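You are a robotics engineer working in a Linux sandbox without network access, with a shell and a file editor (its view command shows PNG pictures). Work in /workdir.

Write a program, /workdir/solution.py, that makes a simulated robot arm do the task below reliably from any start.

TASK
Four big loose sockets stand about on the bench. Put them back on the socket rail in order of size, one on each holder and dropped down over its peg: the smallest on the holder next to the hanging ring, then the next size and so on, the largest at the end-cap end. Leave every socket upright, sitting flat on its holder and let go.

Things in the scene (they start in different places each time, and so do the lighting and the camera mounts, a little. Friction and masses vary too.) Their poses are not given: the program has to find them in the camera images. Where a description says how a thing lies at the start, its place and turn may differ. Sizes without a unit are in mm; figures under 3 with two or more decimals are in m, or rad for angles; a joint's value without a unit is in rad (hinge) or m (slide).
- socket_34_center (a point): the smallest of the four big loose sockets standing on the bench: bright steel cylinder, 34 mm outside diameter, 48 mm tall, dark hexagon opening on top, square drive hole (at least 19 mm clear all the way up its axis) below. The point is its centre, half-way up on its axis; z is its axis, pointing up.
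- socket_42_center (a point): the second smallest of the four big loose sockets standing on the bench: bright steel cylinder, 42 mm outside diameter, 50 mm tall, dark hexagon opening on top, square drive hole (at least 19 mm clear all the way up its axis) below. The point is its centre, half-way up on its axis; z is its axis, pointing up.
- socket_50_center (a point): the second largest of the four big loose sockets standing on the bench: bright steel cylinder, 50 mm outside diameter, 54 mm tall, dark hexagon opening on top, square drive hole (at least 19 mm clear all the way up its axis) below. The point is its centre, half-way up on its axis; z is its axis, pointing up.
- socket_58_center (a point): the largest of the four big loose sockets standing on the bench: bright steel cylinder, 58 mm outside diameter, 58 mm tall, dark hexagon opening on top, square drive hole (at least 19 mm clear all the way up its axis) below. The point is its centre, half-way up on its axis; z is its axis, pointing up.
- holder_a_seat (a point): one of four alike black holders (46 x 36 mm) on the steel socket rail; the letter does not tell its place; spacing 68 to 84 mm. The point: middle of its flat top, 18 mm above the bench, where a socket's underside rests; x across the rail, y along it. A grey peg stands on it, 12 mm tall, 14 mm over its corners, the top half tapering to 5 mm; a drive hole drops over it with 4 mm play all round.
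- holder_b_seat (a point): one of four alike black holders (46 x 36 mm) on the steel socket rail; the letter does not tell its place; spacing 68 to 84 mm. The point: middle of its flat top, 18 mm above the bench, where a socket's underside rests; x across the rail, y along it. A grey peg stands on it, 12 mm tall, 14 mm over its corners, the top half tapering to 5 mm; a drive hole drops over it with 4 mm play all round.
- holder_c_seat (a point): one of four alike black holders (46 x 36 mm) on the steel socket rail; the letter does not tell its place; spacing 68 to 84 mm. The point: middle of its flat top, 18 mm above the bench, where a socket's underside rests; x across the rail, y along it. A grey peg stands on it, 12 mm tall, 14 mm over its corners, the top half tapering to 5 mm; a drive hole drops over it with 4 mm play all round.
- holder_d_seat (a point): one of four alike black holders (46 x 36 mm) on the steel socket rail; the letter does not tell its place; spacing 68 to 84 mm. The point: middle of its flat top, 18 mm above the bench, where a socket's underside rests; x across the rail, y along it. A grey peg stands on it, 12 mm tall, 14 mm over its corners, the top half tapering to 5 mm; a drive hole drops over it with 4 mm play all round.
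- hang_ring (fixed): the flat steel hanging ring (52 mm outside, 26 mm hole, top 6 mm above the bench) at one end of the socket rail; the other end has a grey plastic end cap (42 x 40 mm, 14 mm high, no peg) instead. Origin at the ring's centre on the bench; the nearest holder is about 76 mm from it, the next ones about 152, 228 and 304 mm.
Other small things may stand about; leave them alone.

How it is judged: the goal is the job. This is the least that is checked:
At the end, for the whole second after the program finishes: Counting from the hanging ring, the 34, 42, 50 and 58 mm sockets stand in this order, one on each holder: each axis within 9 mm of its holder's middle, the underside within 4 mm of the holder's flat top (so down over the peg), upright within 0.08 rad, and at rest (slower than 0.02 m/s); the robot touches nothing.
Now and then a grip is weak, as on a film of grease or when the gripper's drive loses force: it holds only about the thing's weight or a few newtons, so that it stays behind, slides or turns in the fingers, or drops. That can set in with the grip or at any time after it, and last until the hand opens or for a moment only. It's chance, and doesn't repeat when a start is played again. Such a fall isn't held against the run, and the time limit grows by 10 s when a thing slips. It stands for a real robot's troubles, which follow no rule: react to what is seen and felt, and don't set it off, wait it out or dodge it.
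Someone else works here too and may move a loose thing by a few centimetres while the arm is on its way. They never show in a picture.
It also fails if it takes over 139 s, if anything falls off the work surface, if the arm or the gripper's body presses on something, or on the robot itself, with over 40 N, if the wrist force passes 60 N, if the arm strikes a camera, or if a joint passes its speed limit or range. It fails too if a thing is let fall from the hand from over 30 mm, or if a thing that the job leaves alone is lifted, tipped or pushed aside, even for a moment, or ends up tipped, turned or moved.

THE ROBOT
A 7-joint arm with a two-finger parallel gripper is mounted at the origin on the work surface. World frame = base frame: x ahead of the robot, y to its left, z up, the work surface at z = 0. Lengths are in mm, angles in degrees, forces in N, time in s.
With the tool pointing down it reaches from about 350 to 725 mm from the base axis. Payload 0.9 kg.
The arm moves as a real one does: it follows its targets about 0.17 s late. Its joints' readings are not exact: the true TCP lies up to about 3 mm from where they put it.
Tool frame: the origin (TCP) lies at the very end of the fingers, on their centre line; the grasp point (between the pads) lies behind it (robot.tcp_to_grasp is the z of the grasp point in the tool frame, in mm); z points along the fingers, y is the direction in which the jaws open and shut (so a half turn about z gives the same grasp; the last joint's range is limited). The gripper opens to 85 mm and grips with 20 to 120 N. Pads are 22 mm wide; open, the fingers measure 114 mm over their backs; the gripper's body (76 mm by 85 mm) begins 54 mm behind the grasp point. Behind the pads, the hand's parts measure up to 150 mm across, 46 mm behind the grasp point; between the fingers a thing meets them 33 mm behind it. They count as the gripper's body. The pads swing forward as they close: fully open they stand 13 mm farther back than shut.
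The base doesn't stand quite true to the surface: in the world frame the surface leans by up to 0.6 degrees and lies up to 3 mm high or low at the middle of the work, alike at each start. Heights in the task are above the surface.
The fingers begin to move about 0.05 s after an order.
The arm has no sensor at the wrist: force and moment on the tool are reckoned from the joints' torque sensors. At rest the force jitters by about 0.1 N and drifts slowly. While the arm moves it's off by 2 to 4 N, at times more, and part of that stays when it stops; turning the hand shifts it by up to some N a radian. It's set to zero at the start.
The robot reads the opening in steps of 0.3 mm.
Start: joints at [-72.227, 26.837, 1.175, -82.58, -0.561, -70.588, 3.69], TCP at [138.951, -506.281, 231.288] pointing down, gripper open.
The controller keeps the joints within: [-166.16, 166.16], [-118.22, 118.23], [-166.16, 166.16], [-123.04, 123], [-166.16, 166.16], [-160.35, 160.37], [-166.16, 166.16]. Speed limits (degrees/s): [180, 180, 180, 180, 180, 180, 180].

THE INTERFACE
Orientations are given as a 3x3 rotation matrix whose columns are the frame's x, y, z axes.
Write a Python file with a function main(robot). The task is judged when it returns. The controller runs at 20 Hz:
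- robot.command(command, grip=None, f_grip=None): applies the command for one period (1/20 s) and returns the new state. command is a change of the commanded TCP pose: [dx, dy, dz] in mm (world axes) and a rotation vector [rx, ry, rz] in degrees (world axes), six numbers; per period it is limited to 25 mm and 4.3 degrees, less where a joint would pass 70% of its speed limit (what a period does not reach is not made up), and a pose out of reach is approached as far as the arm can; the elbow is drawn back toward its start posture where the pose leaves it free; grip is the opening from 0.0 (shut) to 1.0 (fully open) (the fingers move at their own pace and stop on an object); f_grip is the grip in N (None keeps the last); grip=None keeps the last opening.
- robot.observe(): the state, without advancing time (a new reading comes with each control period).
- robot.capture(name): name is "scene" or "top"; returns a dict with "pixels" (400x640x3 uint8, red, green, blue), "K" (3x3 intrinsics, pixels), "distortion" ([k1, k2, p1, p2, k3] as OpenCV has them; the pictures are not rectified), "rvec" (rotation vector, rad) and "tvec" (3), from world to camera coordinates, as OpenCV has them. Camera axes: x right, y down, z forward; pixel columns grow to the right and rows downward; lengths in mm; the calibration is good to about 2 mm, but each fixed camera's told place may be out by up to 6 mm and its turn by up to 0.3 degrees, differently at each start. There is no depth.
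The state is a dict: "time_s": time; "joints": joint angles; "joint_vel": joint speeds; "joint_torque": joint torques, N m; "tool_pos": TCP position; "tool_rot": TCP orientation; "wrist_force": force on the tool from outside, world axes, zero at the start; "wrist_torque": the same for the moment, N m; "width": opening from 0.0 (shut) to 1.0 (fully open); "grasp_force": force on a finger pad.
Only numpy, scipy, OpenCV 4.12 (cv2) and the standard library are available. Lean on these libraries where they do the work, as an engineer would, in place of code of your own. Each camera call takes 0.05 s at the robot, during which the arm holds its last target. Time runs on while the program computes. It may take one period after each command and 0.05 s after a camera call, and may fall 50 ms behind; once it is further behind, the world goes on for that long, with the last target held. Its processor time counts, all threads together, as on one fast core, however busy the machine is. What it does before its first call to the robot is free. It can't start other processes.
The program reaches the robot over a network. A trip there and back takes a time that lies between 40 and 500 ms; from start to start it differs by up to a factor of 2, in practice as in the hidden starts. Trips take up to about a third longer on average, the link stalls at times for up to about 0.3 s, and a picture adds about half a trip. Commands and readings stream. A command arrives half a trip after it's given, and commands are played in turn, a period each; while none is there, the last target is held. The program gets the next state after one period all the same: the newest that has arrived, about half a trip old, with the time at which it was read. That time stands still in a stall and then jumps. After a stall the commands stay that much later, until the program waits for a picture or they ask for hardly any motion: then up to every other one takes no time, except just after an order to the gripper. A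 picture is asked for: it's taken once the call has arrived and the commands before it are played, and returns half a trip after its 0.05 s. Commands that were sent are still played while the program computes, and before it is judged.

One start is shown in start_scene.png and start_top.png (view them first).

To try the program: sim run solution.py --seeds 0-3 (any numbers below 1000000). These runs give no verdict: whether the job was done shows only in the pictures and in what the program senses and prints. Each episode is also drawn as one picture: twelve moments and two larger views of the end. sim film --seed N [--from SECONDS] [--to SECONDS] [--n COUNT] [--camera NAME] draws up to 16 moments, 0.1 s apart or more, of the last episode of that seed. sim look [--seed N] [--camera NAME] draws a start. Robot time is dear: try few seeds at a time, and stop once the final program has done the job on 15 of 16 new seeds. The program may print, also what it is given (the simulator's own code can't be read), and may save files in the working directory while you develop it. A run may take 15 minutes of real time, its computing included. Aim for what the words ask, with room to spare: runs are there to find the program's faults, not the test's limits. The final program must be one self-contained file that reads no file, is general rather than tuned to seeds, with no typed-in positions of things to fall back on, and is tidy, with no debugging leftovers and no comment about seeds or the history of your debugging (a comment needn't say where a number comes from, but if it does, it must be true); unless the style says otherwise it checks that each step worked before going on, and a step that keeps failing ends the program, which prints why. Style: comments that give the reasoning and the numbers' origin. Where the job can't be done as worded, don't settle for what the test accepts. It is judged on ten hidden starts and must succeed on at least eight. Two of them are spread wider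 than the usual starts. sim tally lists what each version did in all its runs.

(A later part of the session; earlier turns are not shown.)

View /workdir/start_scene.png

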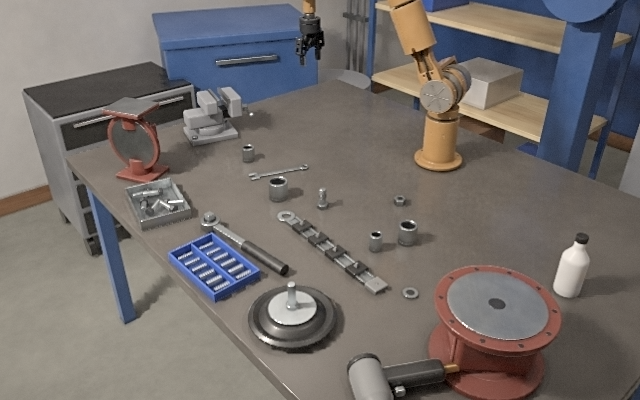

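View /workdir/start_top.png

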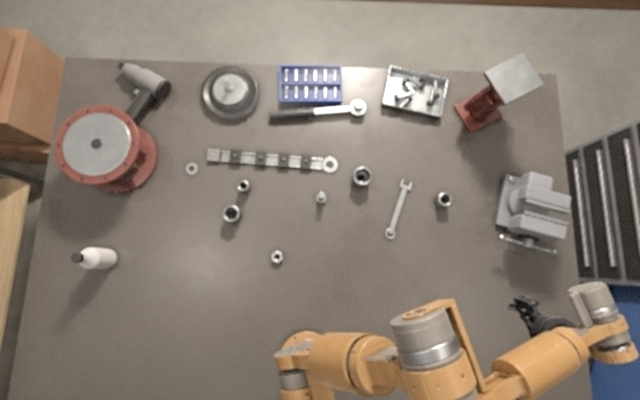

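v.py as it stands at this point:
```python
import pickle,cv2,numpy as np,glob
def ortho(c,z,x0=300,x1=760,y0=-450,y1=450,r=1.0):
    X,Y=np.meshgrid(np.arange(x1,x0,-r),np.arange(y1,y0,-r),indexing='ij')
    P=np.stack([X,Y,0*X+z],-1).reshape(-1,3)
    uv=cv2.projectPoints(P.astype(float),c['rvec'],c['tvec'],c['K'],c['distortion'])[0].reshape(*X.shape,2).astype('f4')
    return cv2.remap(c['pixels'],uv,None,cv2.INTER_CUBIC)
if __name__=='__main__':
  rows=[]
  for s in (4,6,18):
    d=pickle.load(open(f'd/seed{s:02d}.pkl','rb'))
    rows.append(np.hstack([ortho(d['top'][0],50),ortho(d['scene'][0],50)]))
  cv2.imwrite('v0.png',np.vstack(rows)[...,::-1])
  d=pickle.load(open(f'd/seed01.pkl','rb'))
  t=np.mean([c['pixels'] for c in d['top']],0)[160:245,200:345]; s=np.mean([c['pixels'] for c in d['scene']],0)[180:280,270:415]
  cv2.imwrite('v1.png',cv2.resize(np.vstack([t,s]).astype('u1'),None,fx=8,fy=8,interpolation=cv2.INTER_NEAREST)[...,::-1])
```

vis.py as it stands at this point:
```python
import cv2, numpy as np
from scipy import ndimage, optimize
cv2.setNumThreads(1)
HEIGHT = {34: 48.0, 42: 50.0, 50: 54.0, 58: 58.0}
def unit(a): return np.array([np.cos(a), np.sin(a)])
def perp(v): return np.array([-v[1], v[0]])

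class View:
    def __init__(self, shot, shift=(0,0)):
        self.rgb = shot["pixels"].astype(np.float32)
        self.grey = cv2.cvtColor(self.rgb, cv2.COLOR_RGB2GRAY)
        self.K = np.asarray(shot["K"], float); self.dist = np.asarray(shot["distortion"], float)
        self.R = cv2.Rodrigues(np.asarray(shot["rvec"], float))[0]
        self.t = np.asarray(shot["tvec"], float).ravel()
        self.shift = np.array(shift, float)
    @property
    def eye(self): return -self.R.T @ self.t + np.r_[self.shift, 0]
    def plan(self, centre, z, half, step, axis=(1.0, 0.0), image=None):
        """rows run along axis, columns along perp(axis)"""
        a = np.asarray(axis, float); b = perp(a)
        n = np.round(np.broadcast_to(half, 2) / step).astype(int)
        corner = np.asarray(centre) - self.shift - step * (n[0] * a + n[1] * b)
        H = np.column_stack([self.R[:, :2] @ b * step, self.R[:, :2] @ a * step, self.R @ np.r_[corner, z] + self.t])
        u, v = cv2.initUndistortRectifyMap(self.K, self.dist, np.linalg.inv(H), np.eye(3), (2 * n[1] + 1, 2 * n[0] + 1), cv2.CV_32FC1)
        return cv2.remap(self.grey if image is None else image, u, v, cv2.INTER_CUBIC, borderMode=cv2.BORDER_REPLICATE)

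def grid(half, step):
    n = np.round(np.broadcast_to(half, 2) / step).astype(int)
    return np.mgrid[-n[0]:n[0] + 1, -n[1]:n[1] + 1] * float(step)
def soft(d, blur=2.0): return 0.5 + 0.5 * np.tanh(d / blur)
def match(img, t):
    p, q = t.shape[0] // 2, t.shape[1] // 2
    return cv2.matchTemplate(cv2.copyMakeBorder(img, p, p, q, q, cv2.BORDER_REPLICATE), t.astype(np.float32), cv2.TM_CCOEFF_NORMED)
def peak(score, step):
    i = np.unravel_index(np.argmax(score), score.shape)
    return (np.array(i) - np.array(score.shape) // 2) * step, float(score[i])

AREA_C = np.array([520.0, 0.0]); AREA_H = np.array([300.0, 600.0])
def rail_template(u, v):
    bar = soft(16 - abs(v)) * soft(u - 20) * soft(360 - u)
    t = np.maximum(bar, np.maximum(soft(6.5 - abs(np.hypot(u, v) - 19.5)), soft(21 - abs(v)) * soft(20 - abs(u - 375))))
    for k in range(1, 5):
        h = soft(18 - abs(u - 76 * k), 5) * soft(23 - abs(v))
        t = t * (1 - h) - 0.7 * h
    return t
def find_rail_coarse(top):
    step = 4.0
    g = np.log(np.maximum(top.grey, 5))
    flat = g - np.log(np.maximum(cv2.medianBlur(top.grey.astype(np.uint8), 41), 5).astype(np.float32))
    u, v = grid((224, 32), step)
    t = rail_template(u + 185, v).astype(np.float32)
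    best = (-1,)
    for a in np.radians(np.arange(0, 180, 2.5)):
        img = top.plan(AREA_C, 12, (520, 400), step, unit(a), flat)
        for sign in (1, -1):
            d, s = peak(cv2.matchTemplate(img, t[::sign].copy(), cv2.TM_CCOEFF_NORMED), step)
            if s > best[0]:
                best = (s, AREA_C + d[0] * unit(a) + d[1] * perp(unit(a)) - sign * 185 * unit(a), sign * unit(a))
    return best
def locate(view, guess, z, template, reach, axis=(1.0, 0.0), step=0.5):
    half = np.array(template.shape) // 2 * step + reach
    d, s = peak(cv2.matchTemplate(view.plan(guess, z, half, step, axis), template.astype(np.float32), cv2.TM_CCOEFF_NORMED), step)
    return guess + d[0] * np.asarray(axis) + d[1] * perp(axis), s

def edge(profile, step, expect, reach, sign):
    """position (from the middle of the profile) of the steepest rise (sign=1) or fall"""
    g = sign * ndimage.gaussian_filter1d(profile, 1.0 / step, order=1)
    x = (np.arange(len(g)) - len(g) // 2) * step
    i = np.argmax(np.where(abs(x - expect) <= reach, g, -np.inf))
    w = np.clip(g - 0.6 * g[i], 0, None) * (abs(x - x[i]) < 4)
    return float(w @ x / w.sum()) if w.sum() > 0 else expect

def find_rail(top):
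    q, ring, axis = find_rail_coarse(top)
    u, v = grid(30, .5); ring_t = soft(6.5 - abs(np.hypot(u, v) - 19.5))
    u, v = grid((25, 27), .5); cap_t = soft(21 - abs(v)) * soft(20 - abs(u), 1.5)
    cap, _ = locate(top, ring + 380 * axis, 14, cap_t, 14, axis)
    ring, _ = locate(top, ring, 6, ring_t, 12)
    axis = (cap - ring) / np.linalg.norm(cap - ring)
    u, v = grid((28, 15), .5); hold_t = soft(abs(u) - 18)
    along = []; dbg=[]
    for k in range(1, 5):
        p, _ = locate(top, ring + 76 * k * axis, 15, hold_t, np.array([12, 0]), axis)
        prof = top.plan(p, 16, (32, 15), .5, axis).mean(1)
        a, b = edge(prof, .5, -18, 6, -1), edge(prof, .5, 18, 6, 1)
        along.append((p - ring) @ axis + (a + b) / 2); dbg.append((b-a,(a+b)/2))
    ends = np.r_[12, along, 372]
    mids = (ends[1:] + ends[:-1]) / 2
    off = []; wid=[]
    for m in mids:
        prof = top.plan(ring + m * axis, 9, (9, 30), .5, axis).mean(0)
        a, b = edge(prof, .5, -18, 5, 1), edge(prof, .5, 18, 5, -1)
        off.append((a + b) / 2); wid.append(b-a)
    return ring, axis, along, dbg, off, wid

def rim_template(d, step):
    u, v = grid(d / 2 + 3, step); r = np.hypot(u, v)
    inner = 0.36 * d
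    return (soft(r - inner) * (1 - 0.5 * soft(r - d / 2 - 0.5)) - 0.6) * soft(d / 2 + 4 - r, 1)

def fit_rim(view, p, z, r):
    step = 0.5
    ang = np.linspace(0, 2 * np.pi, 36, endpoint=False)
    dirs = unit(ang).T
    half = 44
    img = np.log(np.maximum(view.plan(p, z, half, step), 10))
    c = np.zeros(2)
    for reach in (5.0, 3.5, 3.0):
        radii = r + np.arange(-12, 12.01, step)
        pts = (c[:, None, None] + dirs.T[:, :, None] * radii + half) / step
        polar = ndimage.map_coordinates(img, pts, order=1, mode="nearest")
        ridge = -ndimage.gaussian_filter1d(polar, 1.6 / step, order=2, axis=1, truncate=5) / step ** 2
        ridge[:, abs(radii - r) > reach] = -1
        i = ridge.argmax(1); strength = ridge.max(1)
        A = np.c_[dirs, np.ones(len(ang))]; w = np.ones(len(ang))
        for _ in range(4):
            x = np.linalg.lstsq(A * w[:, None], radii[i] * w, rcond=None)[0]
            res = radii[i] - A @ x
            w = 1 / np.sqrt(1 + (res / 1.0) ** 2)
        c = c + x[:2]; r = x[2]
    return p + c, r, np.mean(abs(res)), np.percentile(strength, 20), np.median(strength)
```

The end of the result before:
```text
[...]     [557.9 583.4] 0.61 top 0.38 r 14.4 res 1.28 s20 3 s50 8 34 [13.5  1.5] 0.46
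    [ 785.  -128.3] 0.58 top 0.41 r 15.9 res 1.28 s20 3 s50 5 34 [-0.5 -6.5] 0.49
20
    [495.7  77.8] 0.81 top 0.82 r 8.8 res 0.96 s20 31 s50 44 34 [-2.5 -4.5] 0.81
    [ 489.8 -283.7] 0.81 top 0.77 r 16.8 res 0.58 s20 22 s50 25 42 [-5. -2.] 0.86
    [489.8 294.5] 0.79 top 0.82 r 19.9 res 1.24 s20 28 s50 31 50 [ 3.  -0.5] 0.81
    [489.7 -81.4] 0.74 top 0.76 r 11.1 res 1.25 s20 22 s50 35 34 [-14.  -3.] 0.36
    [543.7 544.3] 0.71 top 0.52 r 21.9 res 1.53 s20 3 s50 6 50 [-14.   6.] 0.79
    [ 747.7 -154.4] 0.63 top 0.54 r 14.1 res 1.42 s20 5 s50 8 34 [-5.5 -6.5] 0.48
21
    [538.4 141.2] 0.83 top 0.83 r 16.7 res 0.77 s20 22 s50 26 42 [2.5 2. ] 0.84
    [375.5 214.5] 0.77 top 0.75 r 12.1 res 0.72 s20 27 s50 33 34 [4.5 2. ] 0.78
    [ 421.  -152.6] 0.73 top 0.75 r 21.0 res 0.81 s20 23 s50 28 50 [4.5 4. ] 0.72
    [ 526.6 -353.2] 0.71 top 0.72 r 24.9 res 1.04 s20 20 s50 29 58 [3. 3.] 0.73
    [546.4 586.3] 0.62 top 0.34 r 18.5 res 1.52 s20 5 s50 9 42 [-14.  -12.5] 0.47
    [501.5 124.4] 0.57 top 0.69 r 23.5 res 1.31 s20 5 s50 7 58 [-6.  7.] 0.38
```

```bash
cd /workdir; cat >> vis.py <<'E'

def socket_fit(view, p, d, inner=0.35, blur=2.6, floor=0.55, hole=11.0, step=1.5, show=False, opt=True):
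    h = HEIGHT[d]; R = d / 2
    half = 39.0
    img = view.plan(p, h, half, step); U, V = grid(half, step)
    lean = (view.eye[:2] - p) / (view.eye[2] - h)
    keep = np.hypot(U, V) < R + 9
    th = np.arctan2(V, U)
    waves = [np.ones_like(th)] + [f(k * th) for k in (1, 2, 3) for f in (np.cos, np.sin)]
    waves = np.stack(waves, -1); ramp = np.stack([np.ones_like(U), U / R, V / R], -1)
    def model(c):
        u, v = U - c[0], V - c[1]
        disc = lambda depth, r: soft(r - np.hypot(u - depth * lean[0], v - depth * lean[1]), 0.8)
        depth = np.clip((u * lean[0] + v * lean[1]) / (lean @ lean), 0, h)
        body, face, mouth = disc(depth, R), disc(0, R), disc(0, inner * d)
        fl = mouth * disc(floor * h, inner * d); ho = mouth * disc(floor * h, hole)
        B = np.concatenate([(1 - body)[..., None] * waves, (body - face)[..., None] * ramp, (face - mouth)[..., None] * waves[..., :5],
                            mouth[..., None] * ramp, fl[..., None] * ramp, ho[..., None] * ramp], -1)
        B = cv2.GaussianBlur(B.astype(np.float32), (0, 0), blur / step).astype(float)
        A = B[keep]
        x = np.linalg.solve(A.T @ A + 1e-3 * np.eye(A.shape[1]), A.T @ img[keep])
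        return B @ x
    res = lambda c: (model(c) - img)[keep]
    c=np.zeros(2)
    if opt:
        c = optimize.least_squares(lambda c: res(c - 10), np.full(2, 10.0), diff_step=0.01, xtol=3e-3, ftol=1e-3, max_nfev=12).x - 10
    e = np.sqrt(np.mean(res(c) ** 2)) / img[keep].std()
    if show: return p + c, e, np.vstack([img, model(c) * keep])
    return p + c, e

def detect(top, sc):
    maps = {}
    for D, h in HEIGHT.items():
        T = rim_template(D, 2)
        a = match(top.plan(AREA_C, h, AREA_H, 2), T); b = match(sc.plan(AREA_C, h, AREA_H, 2), T)
        maps[D] = (a + np.minimum(a + .1, cv2.dilate(b, cv2.getStructuringElement(cv2.MORPH_ELLIPSE, (13, 13))))) / 2
    S = np.max(list(maps.values()), 0); C = []
    for k in range(6):
        i = np.unravel_index(S.argmax(), S.shape); cv2.circle(S, (int(i[1]), int(i[0])), 18, -1, -1)
        C.append((AREA_C + 2 * (np.array(i) - np.array(S.shape) // 2), [m[max(i[0]-3,0):i[0]+4, max(i[1]-3,0):i[1]+4].max() for m in maps.values()]))
    return C
E
sed -i 's/inner = 0.36 \* d/inner = 0.39 * d - 2.5/' vis.py
cat > t6.py <<'E'
from vis import *
import pickle,time
np.set_printoptions(precision=2,suppress=True,linewidth=200)
tiles=[];ALL=[]
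for s in range(22):
    d=pickle.load(open(f'd/seed{s:02d}.pkl','rb'))
    top,sc=View(d['top'][0]),View(d['scene'][0])
    ring,axis,along,dbg,off,wid=find_rail(top)
    u,v=grid(30,.5); T=soft(6.5 - abs(np.hypot(u, v) - 19.5))
    r2,_=locate(sc,ring,6,T,35); sc.shift=ring-r2
    C=detect(top,sc); M=np.array([c[1] for c in C]); r,c=optimize.linear_sum_assignment(-M.T)
    print(s,'rest',np.delete(M,c,0).max(1))
    row=[]
    for D,i in zip(HEIGHT,c):
        p,_=locate(top,C[i][0],HEIGHT[D],rim_template(D,.5),6)
        t=time.time();f,e,im=socket_fit(top,p,D,show=True);t=time.time()-t; row.append(im)
        g,q2=locate(sc,f,HEIGHT[D],rim_template(D,.5),14)
        ALL.append((s,D,f,p,g,sc.shift))
        print('   ',D,f.round(),M[i],(f-p),(g-f).round(1),np.array([socket_fit(top,f,DD)[1] for DD in HEIGHT]),'%.3f'%t)
    tiles.append(np.hstack(row))
pickle.dump(ALL,open('all.pkl','wb'))
cv2.imwrite('v0.png',cv2.resize(np.vstack([np.hstack(tiles[i*3:i*3+3]) for i in range(5)]).clip(0,255).astype('u1'),None,fx=2.5,fy=2.5))
E
OMP_NUM_THREADS=1 python3 t6.py
```

View /workdir/v0.png

```text
0 rest [0.56 0.53]
    34 [ 590. -153.] [0.6  0.56 0.29 0.1 ] [ 4.93 -2.57] [-13.  14.] [0.25 0.21 0.24 0.27] 0.054
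    42 [456. -69.] [0.62 0.78 0.55 0.31] [ 0.53 -3.  ] [-1.5  3. ] [0.18 0.21 0.28 0.31] 0.057
    50 [444. 174.] [0.44 0.62 0.84 0.67] [ 0.12 -0.85] [1.  1.5] [0.15 0.26 0.19 0.29] 0.026
    58 [ 601. -247.] [0.48 0.53 0.55 0.78] [-0.54 -0.8 ] [-0.5  0. ] [0.27 0.28 0.33 0.31] 0.026
1 rest [0.75 0.53]
    34 [ 462. -185.] [0.8  0.48 0.37 0.35] [-0.76  1.03] [-0.5  3. ] [0.17 0.2  0.21 0.3 ] 0.133
    42 [ 579. -256.] [0.68 0.83 0.55 0.33] [-0.35 -0.47] [-2.5  3. ] [0.29 0.22 0.25 0.34] 0.028
    50 [444. 207.] [0.55 0.66 0.78 0.55] [ 0.93 -0.77] [0.5 2.5] [0.15 0.23 0.2  0.26] 0.026
    58 [394. 140.] [0.47 0.6  0.68 0.73] [ 1.04 -2.63] [1.5 3.5] [0.17 0.19 0.26 0.26] 0.028
2 rest [0.45 0.43]
    34 [466. 159.] [0.75 0.48 0.3  0.16] [-1.56  1.32] [ 5.5 -5.5] [0.16 0.23 0.23 0.3 ] 0.040
    42 [405. 448.] [0.65 0.82 0.61 0.43] [ 0.16 -1.49] [ 6.5 -6.5] [0.16 0.17 0.19 0.29] 0.039
    50 [ 523. -245.] [0.45 0.65 0.82 0.64] [-0.32 -0.67] [3.5 1. ] [0.21 0.25 0.27 0.36] 0.029
    58 [ 390. -255.] [0.4  0.53 0.6  0.7 ] [-1.59 -0.25] [7. 3.] [0.28 0.25 0.38 0.35] 0.024
3 rest [0.46 0.43]
    34 [ 481. -304.] [0.76 0.56 0.34 0.25] [-2.48  1.18] [-0.5 -2.5] [0.16 0.24 0.24 0.32] 0.060
    42 [514.  92.] [0.64 0.84 0.58 0.37] [0.11 1.07] [ 0.  -0.5] [0.15 0.18 0.19 0.25] 0.037
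    50 [435. 384.] [0.45 0.62 0.83 0.65] [-0.53 -0.37] [4.5 2. ] [0.15 0.25 0.15 0.3 ] 0.024
    58 [ 432. -132.] [0.37 0.49 0.63 0.77] [-1.73 -0.5 ] [-0.5  1. ] [0.22 0.19 0.31 0.28] 0.028
4 rest [0.58 0.48]
    34 [ 534. -319.] [0.74 0.54 0.36 0.3 ] [-1.74  3.67] [ 1. -8.] [0.21 0.3  0.29 0.37] 0.051
    42 [573. 202.] [0.6  0.84 0.54 0.27] [ 0.08 -0.97] [0.5 3. ] [0.25 0.21 0.24 0.29] 0.044
    50 [ 415. -182.] [0.49 0.64 0.74 0.55] [2.26 2.19] [-2.  -4.5] [0.18 0.25 0.3  0.35] 0.034
    58 [547. 116.] [0.47 0.55 0.56 0.73] [ 0.23 -0.11] [0.5 2.5] [0.22 0.21 0.3  0.3 ] 0.017
5 rest [0.53 0.52]
    34 [466.  13.] [0.76 0.48 0.32 0.28] [ 3.86 -1.14] [-5.5  4. ] [0.21 0.3  0.35 0.41] 0.038
    42 [472. 363.] [0.59 0.82 0.62 0.44] [-1.32 -0.88] [0.5 8. ] [0.22 0.19 0.26 0.31] 0.048
    50 [517. 116.] [0.43 0.6  0.8  0.66] [-0.64 -1.01] [0. 5.] [0.2  0.24 0.24 0.31] 0.035
    58 [ 562. -364.] [0.43 0.44 0.47 0.72] [-0.73 -0.64] [-1.  -1.5] [0.34 0.37 0.43 0.38] 0.030
6 rest [0.62 0.53]
    34 [517. 281.] [0.81 0.53 0.34 0.27] [-3.98 -2.36] [6. 3.] [0.18 0.18 0.24 0.3 ] 0.067
    42 [ 351. -258.] [0.61 0.79 0.56 0.4 ] [ 0.32 -0.66] [-1.5  0. ] [0.18 0.22 0.27 0.32] 0.026
    50 [517.   1.] [0.49 0.61 0.77 0.58] [ 0.96 -0.39] [0.5 0.5] [0.15 0.24 0.28 0.35] 0.024
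    58 [531. 100.] [0.44 0.55 0.58 0.78] [ 0.38 -0.82] [1.5 1.5] [0.25 0.22 0.37 0.32] 0.025
7 rest [0.56 0.5 ]
    34 [565. 395.] [0.79 0.48 0.28 0.19] [-0.23 -1.83] [3. 2.] [0.21 0.18 0.24 0.39] 0.042
    42 [ 513. -269.] [0.61 0.78 0.6  0.4 ] [0.06 0.33] [-5.5 -3. ] [0.21 0.16 0.22 0.28] 0.020
    50 [503.  22.] [0.49 0.61 0.83 0.66] [0.48 0.12] [-2. -1.] [0.13 0.15 0.19 0.19] 0.019
    58 [ 359. -223.] [0.36 0.46 0.59 0.78] [-1.44  0.84] [-4. -3.] [0.23 0.2  0.3  0.25] 0.033
8 rest [0.58 0.49]
    34 [ 497. -109.] [0.8  0.45 0.25 0.18] [ 3.41 -1.57] [-2.5  3. ] [0.16 0.27 0.33 0.32] 0.055
    42 [497. 364.] [0.62 0.87 0.52 0.28] [-0.15  0.01] [7. 6.] [0.24 0.24 0.23 0.36] 0.017
    50 [426.  85.] [0.49 0.64 0.8  0.56] [-0.15  1.18] [5. 4.] [0.17 0.26 0.22 0.28] 0.023
    58 [ 603. -322.] [0.44 0.47 0.58 0.78] [0.59 1.04] [-1.5  0. ] [0.3  0.2  0.3  0.25] 0.022
9 rest [0.5  0.49]
    34 [557. 286.] [0.81 0.55 0.37 0.28] [-0.88 -0.36] [ 1.  -2.5] [0.17 0.21 0.27 0.36] 0.065
    42 [ 334. -279.] [0.7  0.8  0.54 0.35] [ 0.31 -0.4 ] [3.5 2. ] [0.18 0.24 0.27 0.35] 0.025
    50 [441. 113.] [0.44 0.66 0.83 0.65] [-0.9  -1.84] [ 3.  -0.5] [0.15 0.24 0.2  0.24] 0.028
    58 [ 434. -224.] [0.44 0.55 0.63 0.73] [-1.26 -1.1 ] [3.5 1. ] [0.25 0.22 0.35 0.35] 0.027
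10 rest [0.58 0.55]
    34 [512. 343.] [0.78 0.46 0.33 0.23] [-1.64 -2.79] [2.  2.5] [0.15 0.23 0.25 0.33] 0.067
    42 [ 466. -390.] [0.64 0.8  0.55 0.35] [0.05 0.48] [-2. -1.] [0.32 0.24 0.29 0.39] 0.020
    50 [ 431. -187.] [0.49 0.61 0.66 0.46] [ 0.58 -1.05] [0.  1.5] [0.2  0.28 0.34 0.42] 0.028
    58 [480. 167.] [0.4  0.5  0.58 0.7 ] [ 0.09 -2.07] [1.5 1.5] [0.26 0.3  0.35 0.36] 0.045
11 rest [0.54 0.48]
    34 [432. -67.] [0.78 0.4  0.27 0.23] [0.13 0.49] [ 1.  -0.5] [0.21 0.22 0.24 0.27] 0.018
    42 [ 416. -394.] [0.68 0.82 0.5  0.23] [0.87 0.57] [-1.5 -2.5] [0.23 0.21 0.25 0.31] 0.054
    50 [393. 134.] [0.49 0.62 0.82 0.61] [1.13 0.37] [2.  2.5] [0.17 0.25 0.26 0.29] 0.041
    58 [605. 285.] [0.49 0.48 0.51 0.8 ] [0.95 0.06] [4. 4.] [0.26 0.26 0.4  0.29] 0.042
12 rest [0.54 0.49]
    34 [ 453. -319.] [0.76 0.45 0.27 0.17] [0.21 1.51] [-1.5 -1. ] [0.14 0.2  0.23 0.35] 0.046
    42 [430. -94.] [0.64 0.83 0.53 0.29] [ 0.24 -1.  ] [1.5 3.5] [0.2  0.12 0.18 0.24] 0.022
    50 [451. 340.] [0.51 0.62 0.88 0.67] [-0.64  0.31] [6.5 4.5] [0.16 0.24 0.2  0.29] 0.021
    58 [453. 137.] [0.47 0.56 0.62 0.76] [-1.87  1.32] [4.5 3.5] [0.22 0.2  0.28 0.3 ] 0.023
13 rest [0.49 0.44]
    34 [443.   8.] [0.79 0.44 0.21 0.14] [-0.8  -0.08] [-1.  1.] [0.17 0.19 0.28 0.35] 0.047
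    42 [481. -69.] [0.64 0.8  0.5  0.24] [ 0.89 -1.27] [-3.5  1.5] [0.24 0.16 0.25 0.35] 0.036
    50 [ 482. -230.] [0.5  0.65 0.76 0.54] [-1.13 -1.28] [-3.   1.5] [0.19 0.25 0.24 0.36] 0.026
    58 [482. 265.] [0.48 0.54 0.61 0.78] [-0.32 -1.99] [2.5 2.5] [0.24 0.21 0.31 0.24] 0.032
14 rest [0.49 0.48]
    34 [428. -66.] [0.82 0.51 0.28 0.21] [1.43 0.59] [0.  2.5] [0.14 0.2  0.21 0.28] 0.031
    42 [610. 325.] [0.62 0.86 0.58 0.43] [-1.93 -0.57] [2. 0.] [0.18 0.16 0.2  0.25] 0.046
    50 [416. 146.] [0.5  0.66 0.87 0.68] [-1.07 -0.1 ] [2.5 1.5] [0.16 0.21 0.17 0.24] 0.023
    58 [ 442. -239.] [0.43 0.51 0.64 0.81] [-0.66  1.83] [-0.5  3.5] [0.2  0.17 0.26 0.22] 0.026
15 rest [0.59 0.49]
    34 [ 494. -407.] [0.71 0.5  0.35 0.25] [-2.41  2.45] [ 0.  -0.5] [0.15 0.24 0.31 0.35] 0.048
    42 [458.  33.] [0.66 0.86 0.56 0.33] [-0.44 -0.25] [ 2. -1.] [0.25 0.14 0.19 0.27] 0.022
    50 [ 430. -149.] [0.49 0.66 0.84 0.6 ] [-0.79  0.59] [2. 1.] [0.14 0.3  0.17 0.22] 0.022
    58 [448. 410.] [0.45 0.5  0.55 0.72] [-2.52  0.05] [ 6. -4.] [0.27 0.23 0.32 0.3 ] 0.030
16 rest [0.55 0.51]
    34 [394. 163.] [0.75 0.39 0.24 0.2 ] [-0.85 -1.16] [ 3.5 -2. ] [0.27 0.21 0.27 0.29] 0.060
    42 [380. 268.] [0.65 0.84 0.54 0.24] [-0.6  -0.11] [ 4.5 -4. ] [0.29 0.29 0.33 0.39] 0.027
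    50 [ 382. -411.] [0.51 0.63 0.8  0.65] [-0.55  0.82] [0.5 1.5] [0.21 0.23 0.18 0.29] 0.019
    58 [ 372. -208.] [0.46 0.51 0.67 0.77] [-1.06  1.19] [3.5 1.5] [0.24 0.21 0.25 0.24] 0.016
17 rest [0.52 0.52]
    34 [428. 294.] [0.8  0.58 0.4  0.29] [-2.1  -0.02] [1.5 1.5] [0.21 0.21 0.28 0.31] 0.046
    42 [ 379. -291.] [0.6  0.74 0.52 0.35] [-0.21 -0.2 ] [-3.  0.] [0.41 0.32 0.36 0.45] 0.015
    50 [374. 188.] [0.43 0.62 0.81 0.64] [-0.99 -0.54] [1.5 2.5] [0.21 0.25 0.25 0.28] 0.017
    58 [456. -67.] [0.38 0.54 0.65 0.78] [-1.22 -2.  ] [-1.  2.] [0.23 0.26 0.36 0.34] 0.024
18 rest [0.57 0.51]
    34 [478. -83.] [0.78 0.56 0.4  0.32] [-3.64  0.24] [ 6.  -1.5] [0.17 0.2  0.22 0.29] 0.059
    42 [499. 191.] [0.63 0.79 0.48 0.31] [-0.08 -1.57] [ 6.5 -0.5] [0.26 0.31 0.37 0.34] 0.045
    50 [554. 242.] [0.43 0.58 0.8  0.58] [ 0.59 -1.33] [ 6.  -0.5] [0.25 0.29 0.28 0.35] 0.025
    58 [ 414. -449.] [0.42 0.45 0.53 0.78] [-0.14  0.53] [3. 1.] [0.3  0.24 0.31 0.28] 0.023
19 rest [0.51 0.47]
    34 [ 566. -393.] [0.76 0.48 0.28 0.2 ] [0.03 2.66] [ -6.5 -10. ] [0.24 0.27 0.29 0.4 ] 0.059
    42 [557. 164.] [0.62 0.85 0.55 0.34] [-0.61  1.32] [0.5 0. ] [0.19 0.22 0.29 0.36] 0.022
    50 [536. -18.] [0.5  0.66 0.81 0.59] [-0.42  0.52] [-1.5 -1. ] [0.18 0.25 0.2  0.29] 0.021
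    58 [595. 277.] [0.52 0.53 0.46 0.59] [-2.15  1.13] [2.  2.5] [0.3  0.28 0.36 0.34] 0.027
20 rest [0.55 0.54]
    34 [496.  77.] [0.8  0.49 0.28 0.24] [1.23 1.13] [-3.5 -3. ] [0.16 0.26 0.23 0.29] 0.055
    42 [ 491. -284.] [0.6  0.82 0.6  0.36] [-0.41 -0.71] [-5.5 -2.5] [0.24 0.2  0.28 0.33] 0.023
    50 [489. 293.] [0.47 0.6  0.83 0.61] [-0.58 -0.09] [3.  0.5] [0.21 0.31 0.27 0.36] 0.019
    58 [492. -82.] [0.43 0.54 0.61 0.79] [0.27 0.46] [-3.5 -1. ] [0.24 0.18 0.27 0.25] 0.018
21 rest [0.51 0.51]
    34 [377. 215.] [0.77 0.52 0.36 0.22] [ 0.8  -0.22] [3.  1.5] [0.13 0.17 0.26 0.3 ] 0.030
    42 [539. 141.] [0.63 0.83 0.56 0.35] [-0.24 -0.04] [1.5 1.5] [0.17 0.19 0.2  0.27] 0.031
    50 [ 422. -151.] [0.45 0.61 0.75 0.59] [-1.37  0.57] [3.5 2.5] [0.2  0.31 0.23 0.29] 0.024
    58 [ 529. -352.] [0.38 0.46 0.58 0.74] [-1.98  0.4 ] [1.  1.5] [0.3  0.22 0.32 0.27] 0.042
```

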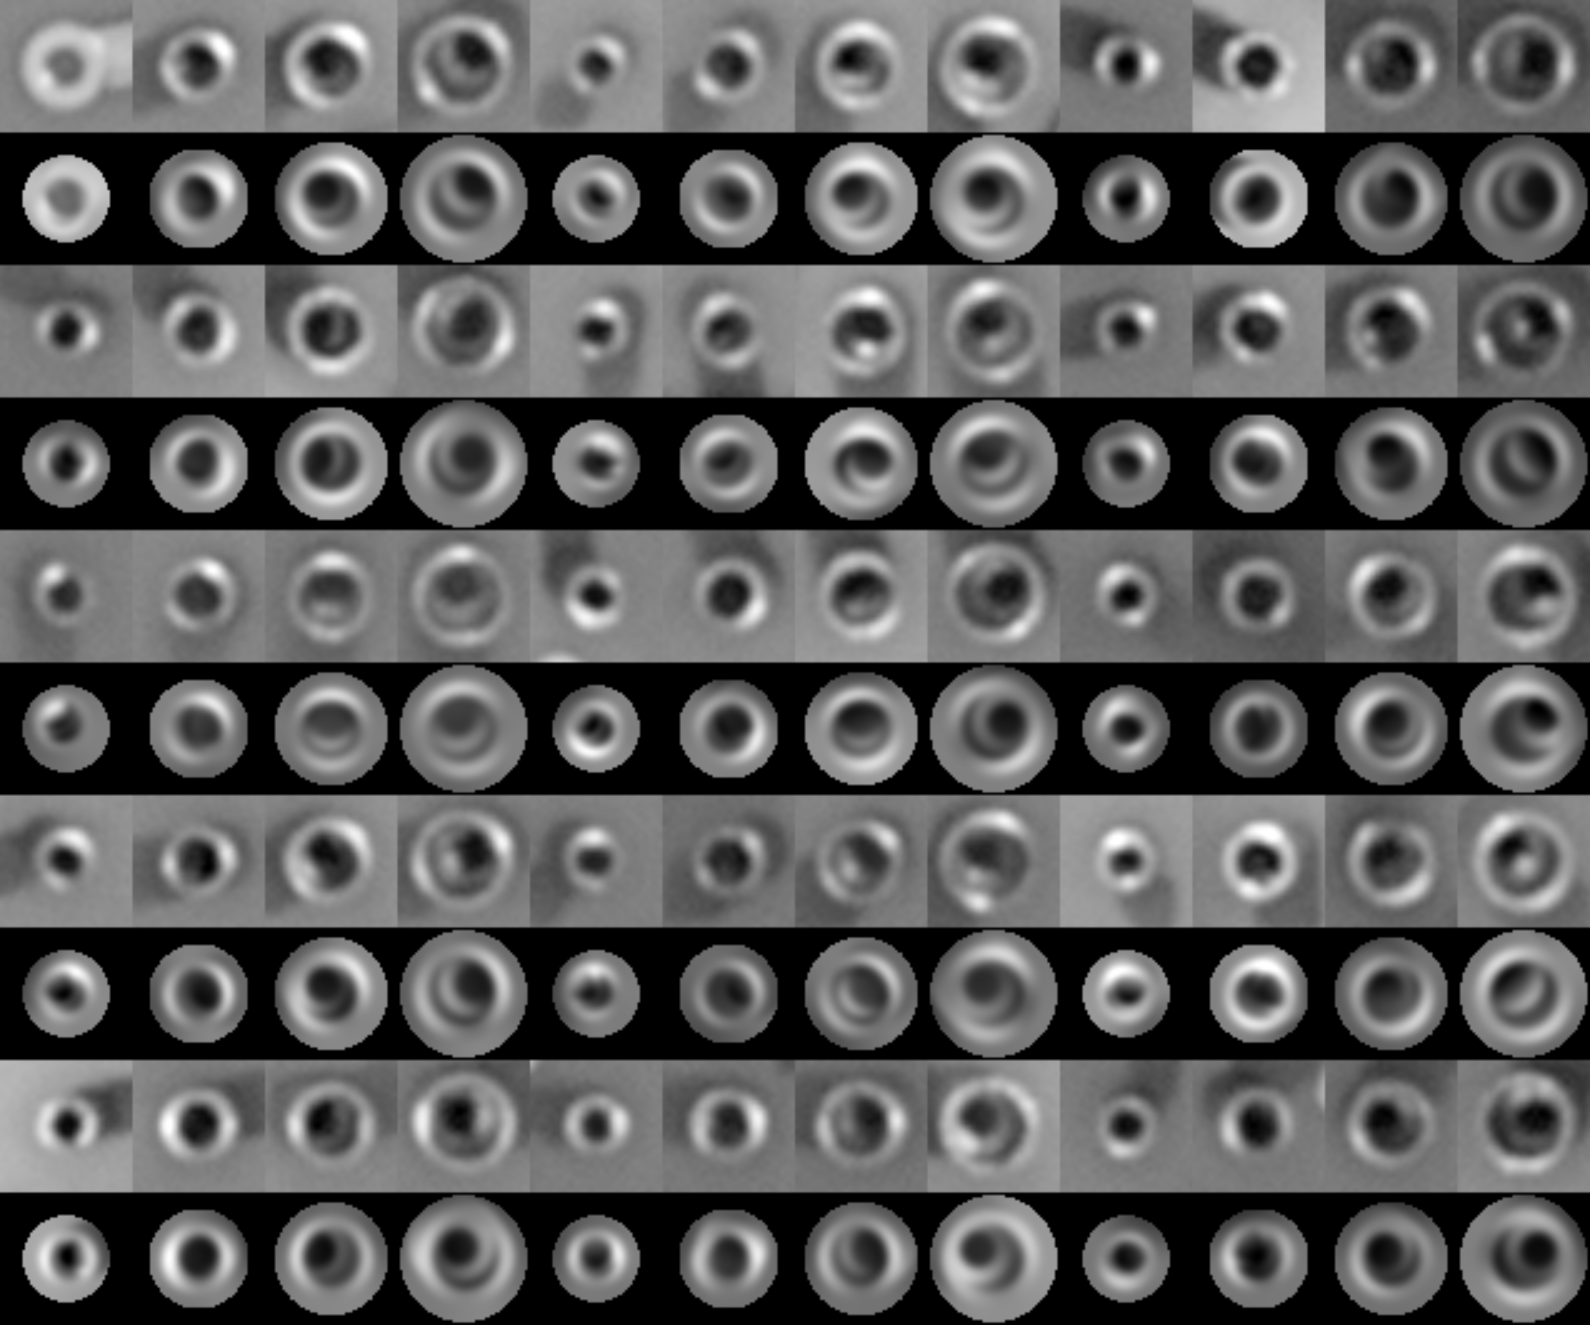

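```bash
cd /workdir; cat > t7.py <<'E'
from vis import *
import pickle,time
np.set_printoptions(precision=2,suppress=True,linewidth=200)
ALL=[a for a in pickle.load(open('all.pkl','rb')) if a[0] not in (0,2)]
V={}
for s in range(22):
    d=pickle.load(open(f'd/seed{s:02d}.pkl','rb')); V[s]=View(d['top'][0]),View(d['scene'][0])
# mean radial profiles
for cam in 0,1:
  for D in HEIGHT:
    P=[]
    for s,DD,f,p,g,sh in ALL:
        if DD!=D: continue
        V[s][1].shift=sh
        im=V[s][cam].plan((p,g)[cam],HEIGHT[D],40,.5); u,v=grid(40,.5); r=np.round(np.hypot(u,v)/2).astype(int)
        pr=ndimage.mean(im,r,np.arange(19)); P.append(pr/pr[-1])
    print(cam,D,np.mean(P,0))
def resid(F,G):
    out=[]
    for s in set(a[0] for a in ALL):
        i=[k for k,a in enumerate(ALL) if a[0]==s]
        f=F[i]; e=(G[i]-f).ravel(); c=(f-f.mean(0))/300
        A=np.zeros((8,6)); A[::2,0]=1;A[1::2,1]=1;A[::2,2:4]=c;A[1::2,4:6]=c
        x=np.linalg.solve(A.T@A+np.diag([0,0,.2,.2,.2,.2]),A.T@e); out.append((e-A@x).reshape(4,2))
    out=np.array(out); return np.sqrt((out**2).sum(2).mean(0)),np.sqrt((out**2).sum(2).mean()),out.mean(0).ravel()
def T(d,a,b,out=.5,hole=0,bl=2):
    u, v = grid(d / 2 + 5, .5); r = np.hypot(u, v)
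    t=(soft(r - a*d-b,bl) * (1 - out * soft(r - d / 2 - 0.5,bl)))
    w=soft(d/2+5-r,1)*(soft(r-(a*d+b-hole),1.5) if hole else 1)
    return (t-(t*w).sum()/w.sum())*w
def est(cam,**k): return np.array([locate(V[s][cam],(p,g)[cam],HEIGHT[D],T(D,**k),6)[0] for s,D,f,p,g,sh in ALL])
G=np.array([a[4] for a in ALL]); P=np.array([a[3] for a in ALL]); F=np.array([a[2] for a in ALL])
print('ncc',resid(P,G)); print('model',resid(F,G))
for k in [dict(a=.39,b=-2.5,hole=6),dict(a=.45,b=-4,hole=6),dict(a=.45,b=-4,hole=8,out=.7),dict(a=.45,b=-4,hole=5,out=.7),dict(a=.45,b=-3,hole=6,out=.9),dict(a=.45,b=-4,hole=6,out=.3)]:
    print(k,resid(est(0,**k),G)[:2],resid(P,est(1,**k))[:2])
E
OMP_NUM_THREADS=1 python3 t7.py
```

```text
0 34 [0.19 0.21 0.26 0.41 0.65 0.94 1.16 1.27 1.24 1.14 1.01 0.93 0.91 0.92 0.94 0.95 0.97 0.99 1.  ]
0 42 [0.39 0.38 0.37 0.37 0.41 0.56 0.8  1.08 1.3  1.38 1.33 1.19 1.04 0.94 0.92 0.93 0.96 0.98 1.  ]
0 50 [0.44 0.45 0.47 0.51 0.54 0.57 0.62 0.73 0.92 1.14 1.33 1.41 1.36 1.22 1.07 0.98 0.96 0.98 1.  ]
0 58 [0.6  0.61 0.63 0.65 0.68 0.7  0.72 0.73 0.76 0.85 1.02 1.22 1.39 1.46 1.41 1.28 1.13 1.03 1.  ]
1 34 [0.09 0.1  0.15 0.26 0.49 0.86 1.25 1.42 1.36 1.18 1.04 0.98 0.96 0.97 0.98 0.99 0.99 1.   1.  ]
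1 42 [0.14 0.14 0.14 0.17 0.24 0.38 0.65 1.03 1.38 1.52 1.41 1.2  1.05 0.98 0.97 0.98 0.98 0.99 1.  ]
1 50 [0.24 0.24 0.23 0.22 0.22 0.22 0.28 0.43 0.71 1.09 1.45 1.59 1.47 1.23 1.06 0.99 0.98 0.99 1.  ]
1 58 [0.34 0.34 0.33 0.33 0.31 0.3  0.3  0.31 0.38 0.52 0.78 1.13 1.45 1.58 1.46 1.23 1.07 1.01 1.  ]
ncc (array([0.9 , 0.52, 0.81, 0.85]), np.float64(0.7844473576146728), array([-0.38, -0.28, -0.07, -0.14,  0.43,  0.22,  0.02,  0.2 ]))
model (array([1.48, 0.81, 1.07, 0.87]), np.float64(1.0921287820287087), array([-0.32, -0.45, -0.21, -0.04,  0.31,  0.28,  0.23,  0.21]))
{'a': 0.39, 'b': -2.5, 'hole': 6} (array([0.76, 0.49, 0.76, 0.7 ]), np.float64(0.6857947521278794)) (array([0.93, 0.54, 0.77, 0.86]), np.float64(0.7893324775333991))
{'a': 0.45, 'b': -4, 'hole': 6} (array([0.78, 0.52, 0.79, 0.62]), np.float64(0.6863463322765176)) (array([0.87, 0.52, 0.78, 0.82]), np.float64(0.7597118445151465))
{'a': 0.45, 'b': -4, 'hole': 8, 'out': 0.7} (array([0.73, 0.51, 0.71, 0.6 ]), np.float64(0.6411619065881874)) (array([0.82, 0.49, 0.76, 0.82]), np.float64(0.7353846346097559))
{'a': 0.45, 'b': -4, 'hole': 5, 'out': 0.7} (array([0.71, 0.5 , 0.73, 0.59]), np.float64(0.6389464747891964)) (array([0.84, 0.55, 0.75, 0.87]), np.float64(0.7615163712840676))
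{'a': 0.45, 'b': -3, 'hole': 6, 'out': 0.9} (array([0.67, 0.45, 0.69, 0.57]), np.float64(0.6047768942979955)) (array([0.77, 0.54, 0.71, 0.86]), np.float64(0.7268936553614384))
{'a': 0.45, 'b': -4, 'hole': 6, 'out': 0.3} (array([0.82, 0.57, 0.89, 0.64]), np.float64(0.7412832387915818)) (array([1.  , 0.58, 0.87, 0.85]), np.float64(0.836733439639199))
```

```bash
cd /workdir; cat > arm.py <<'E'
import numpy as np
from scipy.spatial.transform import Rotation
DT=0.05
def hand_rot(yaw):
    y = np.array([np.cos(yaw), np.sin(yaw), 0.0]); z = np.array([0, 0, -1.0])
    return np.column_stack([np.cross(y, z), y, z])
class Arm:
    def __init__(s, robot):
        s.robot=robot; s.state=robot.observe(); s.pos=np.array(s.state['tool_pos']); R=s.state['tool_rot']
        s.yaw=np.arctan2(R[1,1],R[0,1]); s.rot=np.array(R); s.log=[]; s.tag=''
    def step(s,pos=None,yaw=None,**k):
        pos=s.pos if pos is None else np.array(pos,float); yaw=s.yaw if yaw is None else yaw
        R=hand_rot(yaw); rv=Rotation.from_matrix(R@s.rot.T).as_rotvec(degrees=True)
        s.state=s.robot.command(np.r_[pos-s.pos,rv],**k); s.pos,s.yaw,s.rot=pos,yaw,R
        s.log.append((s.tag,s.pos.copy(),s.state))
    def wait(s,t,**k):
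        for _ in range(round(t/DT)): s.step(**k)
    def move(s,pos,yaw=None,v=350):
        pos=np.array(pos,float); yaw=s.yaw if yaw is None else yaw
        a=np.r_[np.hypot(*s.pos[:2]),np.arctan2(s.pos[1],s.pos[0]),s.pos[2],s.yaw]; b=np.r_[np.hypot(*pos[:2]),np.arctan2(pos[1],pos[0]),pos[2],yaw]
        d=b-a; L=np.linalg.norm([d[0],d[1]*(a[0]+b[0])/2,d[2]])
        T=max(1.57*L/v,1.57*abs(d[3])/1.3,np.sqrt(5*L/900),.1); n=int(np.ceil(T/DT))
        for i in range(1,n+1):
            q=a+d*(1-np.cos(np.pi*i/n))/2; s.step([q[0]*np.cos(q[1]),q[0]*np.sin(q[1]),q[2]],q[3])
E
cat > e1.py <<'E'
import sys; sys.path.insert(0,'/workdir')
from arm import *
import pickle
def main(robot):
    A=Arm(robot); shots=[]
    def snap(n): shots.append((n,A.pos.copy(),robot.capture('top'),robot.capture('scene')))
    def touch(z0,v=8):
        A.wait(.5); f0=A.state['wrist_force'].copy()
        while A.pos[2]>z0 and A.state['wrist_force'][2]-f0[2]<8: A.step(A.pos-[0,0,v*DT])
        A.wait(.7); print(A.tag,A.pos.round(1),A.state['tool_pos'].round(1),(A.state['wrist_force']-f0).round(1),A.state['width']*85)
    try:
        print(A.yaw)
        p=np.array([580.,-256]); y=-np.pi
        A.tag='go'; A.move([*p,200],y); A.move([*p,75]); A.wait(1); snap('hover'); print(A.state['joints'],A.state['tool_pos'])
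        A.tag='down'; A.move([*p,26],v=80); A.wait(.5)
        A.tag='grip'; A.wait(1.5,grip=0,f_grip=25); snap('grip')
        A.tag='lift'; A.move([*p,45]); A.wait(1)
        A.tag='touch'; touch(10)
        A.tag='lift2'; A.move([*p,130])
        h=np.array([571.,181.]); 
        A.tag='carry'; A.move([*h,130]); A.wait(.5); snap('over')
        A.move([*h,64]); A.wait(.5); snap('low')
        for dx,dy in (0,0),(6,0),(-6,0),(0,6),(0,-6):
            A.tag='ins%d,%d'%(dx,dy); A.move([h[0]+dx,h[1]+dy,62]); touch(35); A.move([*A.pos[:2],62])
        A.move([*h,130]); A.move([*p,130]); A.move([*p,32]); A.tag='put'; touch(10); A.wait(1,grip=1); A.move([*p,200])
        A.tag='park'; A.move([211,-397,230]); A.wait(.5); snap('park')
    finally:
        pickle.dump((A.log,shots),open('/workdir/e1.pkl','wb'))
E
python3 - <<'E'
from vis import *
import pickle
d=pickle.load(open('d/seed01.pkl','rb')); ring,axis,along,*_=find_rail(View(d['top'][0])); print([ring+a*axis for a in along],axis)
E
sim run e1.py --seeds 1
```

```text
[array([564.1910547 , 253.43982035]), array([563.90516557, 181.20516685]), array([563.57636375,  98.12790643]), array([563.29163145,  26.18554512])] [-0.00395775 -0.99999217]
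seed 1: ran (53.41 s)
  peaks (forces smoothed over 0.04 s; joint_speed as a share of its limit): {'wrist_N': 23.02, 'joint_speed': 0.23}
  printed:
    -2.8737189325959567
    [-23.53379852  48.21889522   4.57338001 -71.1055844   -4.00004332
     -60.79489688  71.5023148 ] [ 580.08131523 -256.3578264    75.65767399]
    touch [ 580.  -256.    23.4] [ 580.8 -257.    26.8] [-1.2  1.3 16.5] 41.499707259953155
    ins0,0 [571.  181.   38.4] [571.8 180.7  41.9] [-4.3 -1.6 18.4] 41.499707259953155
    ins6,0 [577. 181.  40.] [574.9 180.9  42.1] [-11.6   2.3  16.8] 41.499707259953155
    ins-6,0 [565.  181.   38.4] [566.  181.3  41.9] [-0.6  2.8 18. ] 41.499707259953155
    ins0,6 [571.  187.   38.4] [571.8 187.2  41.9] [-4.2  0.2 19. ] 41.499707259953155
    ins0,-6 [571. 175.  38.] [571.4 177.8  42. ] [-7.8  7.8 24.6] 41.499707259953155
    put [ 580.  -256.    23.2] [ 581.  -257.1   26.8] [-4.1  1.8 16.7] 41.499707259953155
seed 1 drawn, picture: /workdir/pics/film_23_1.png
1 run
```

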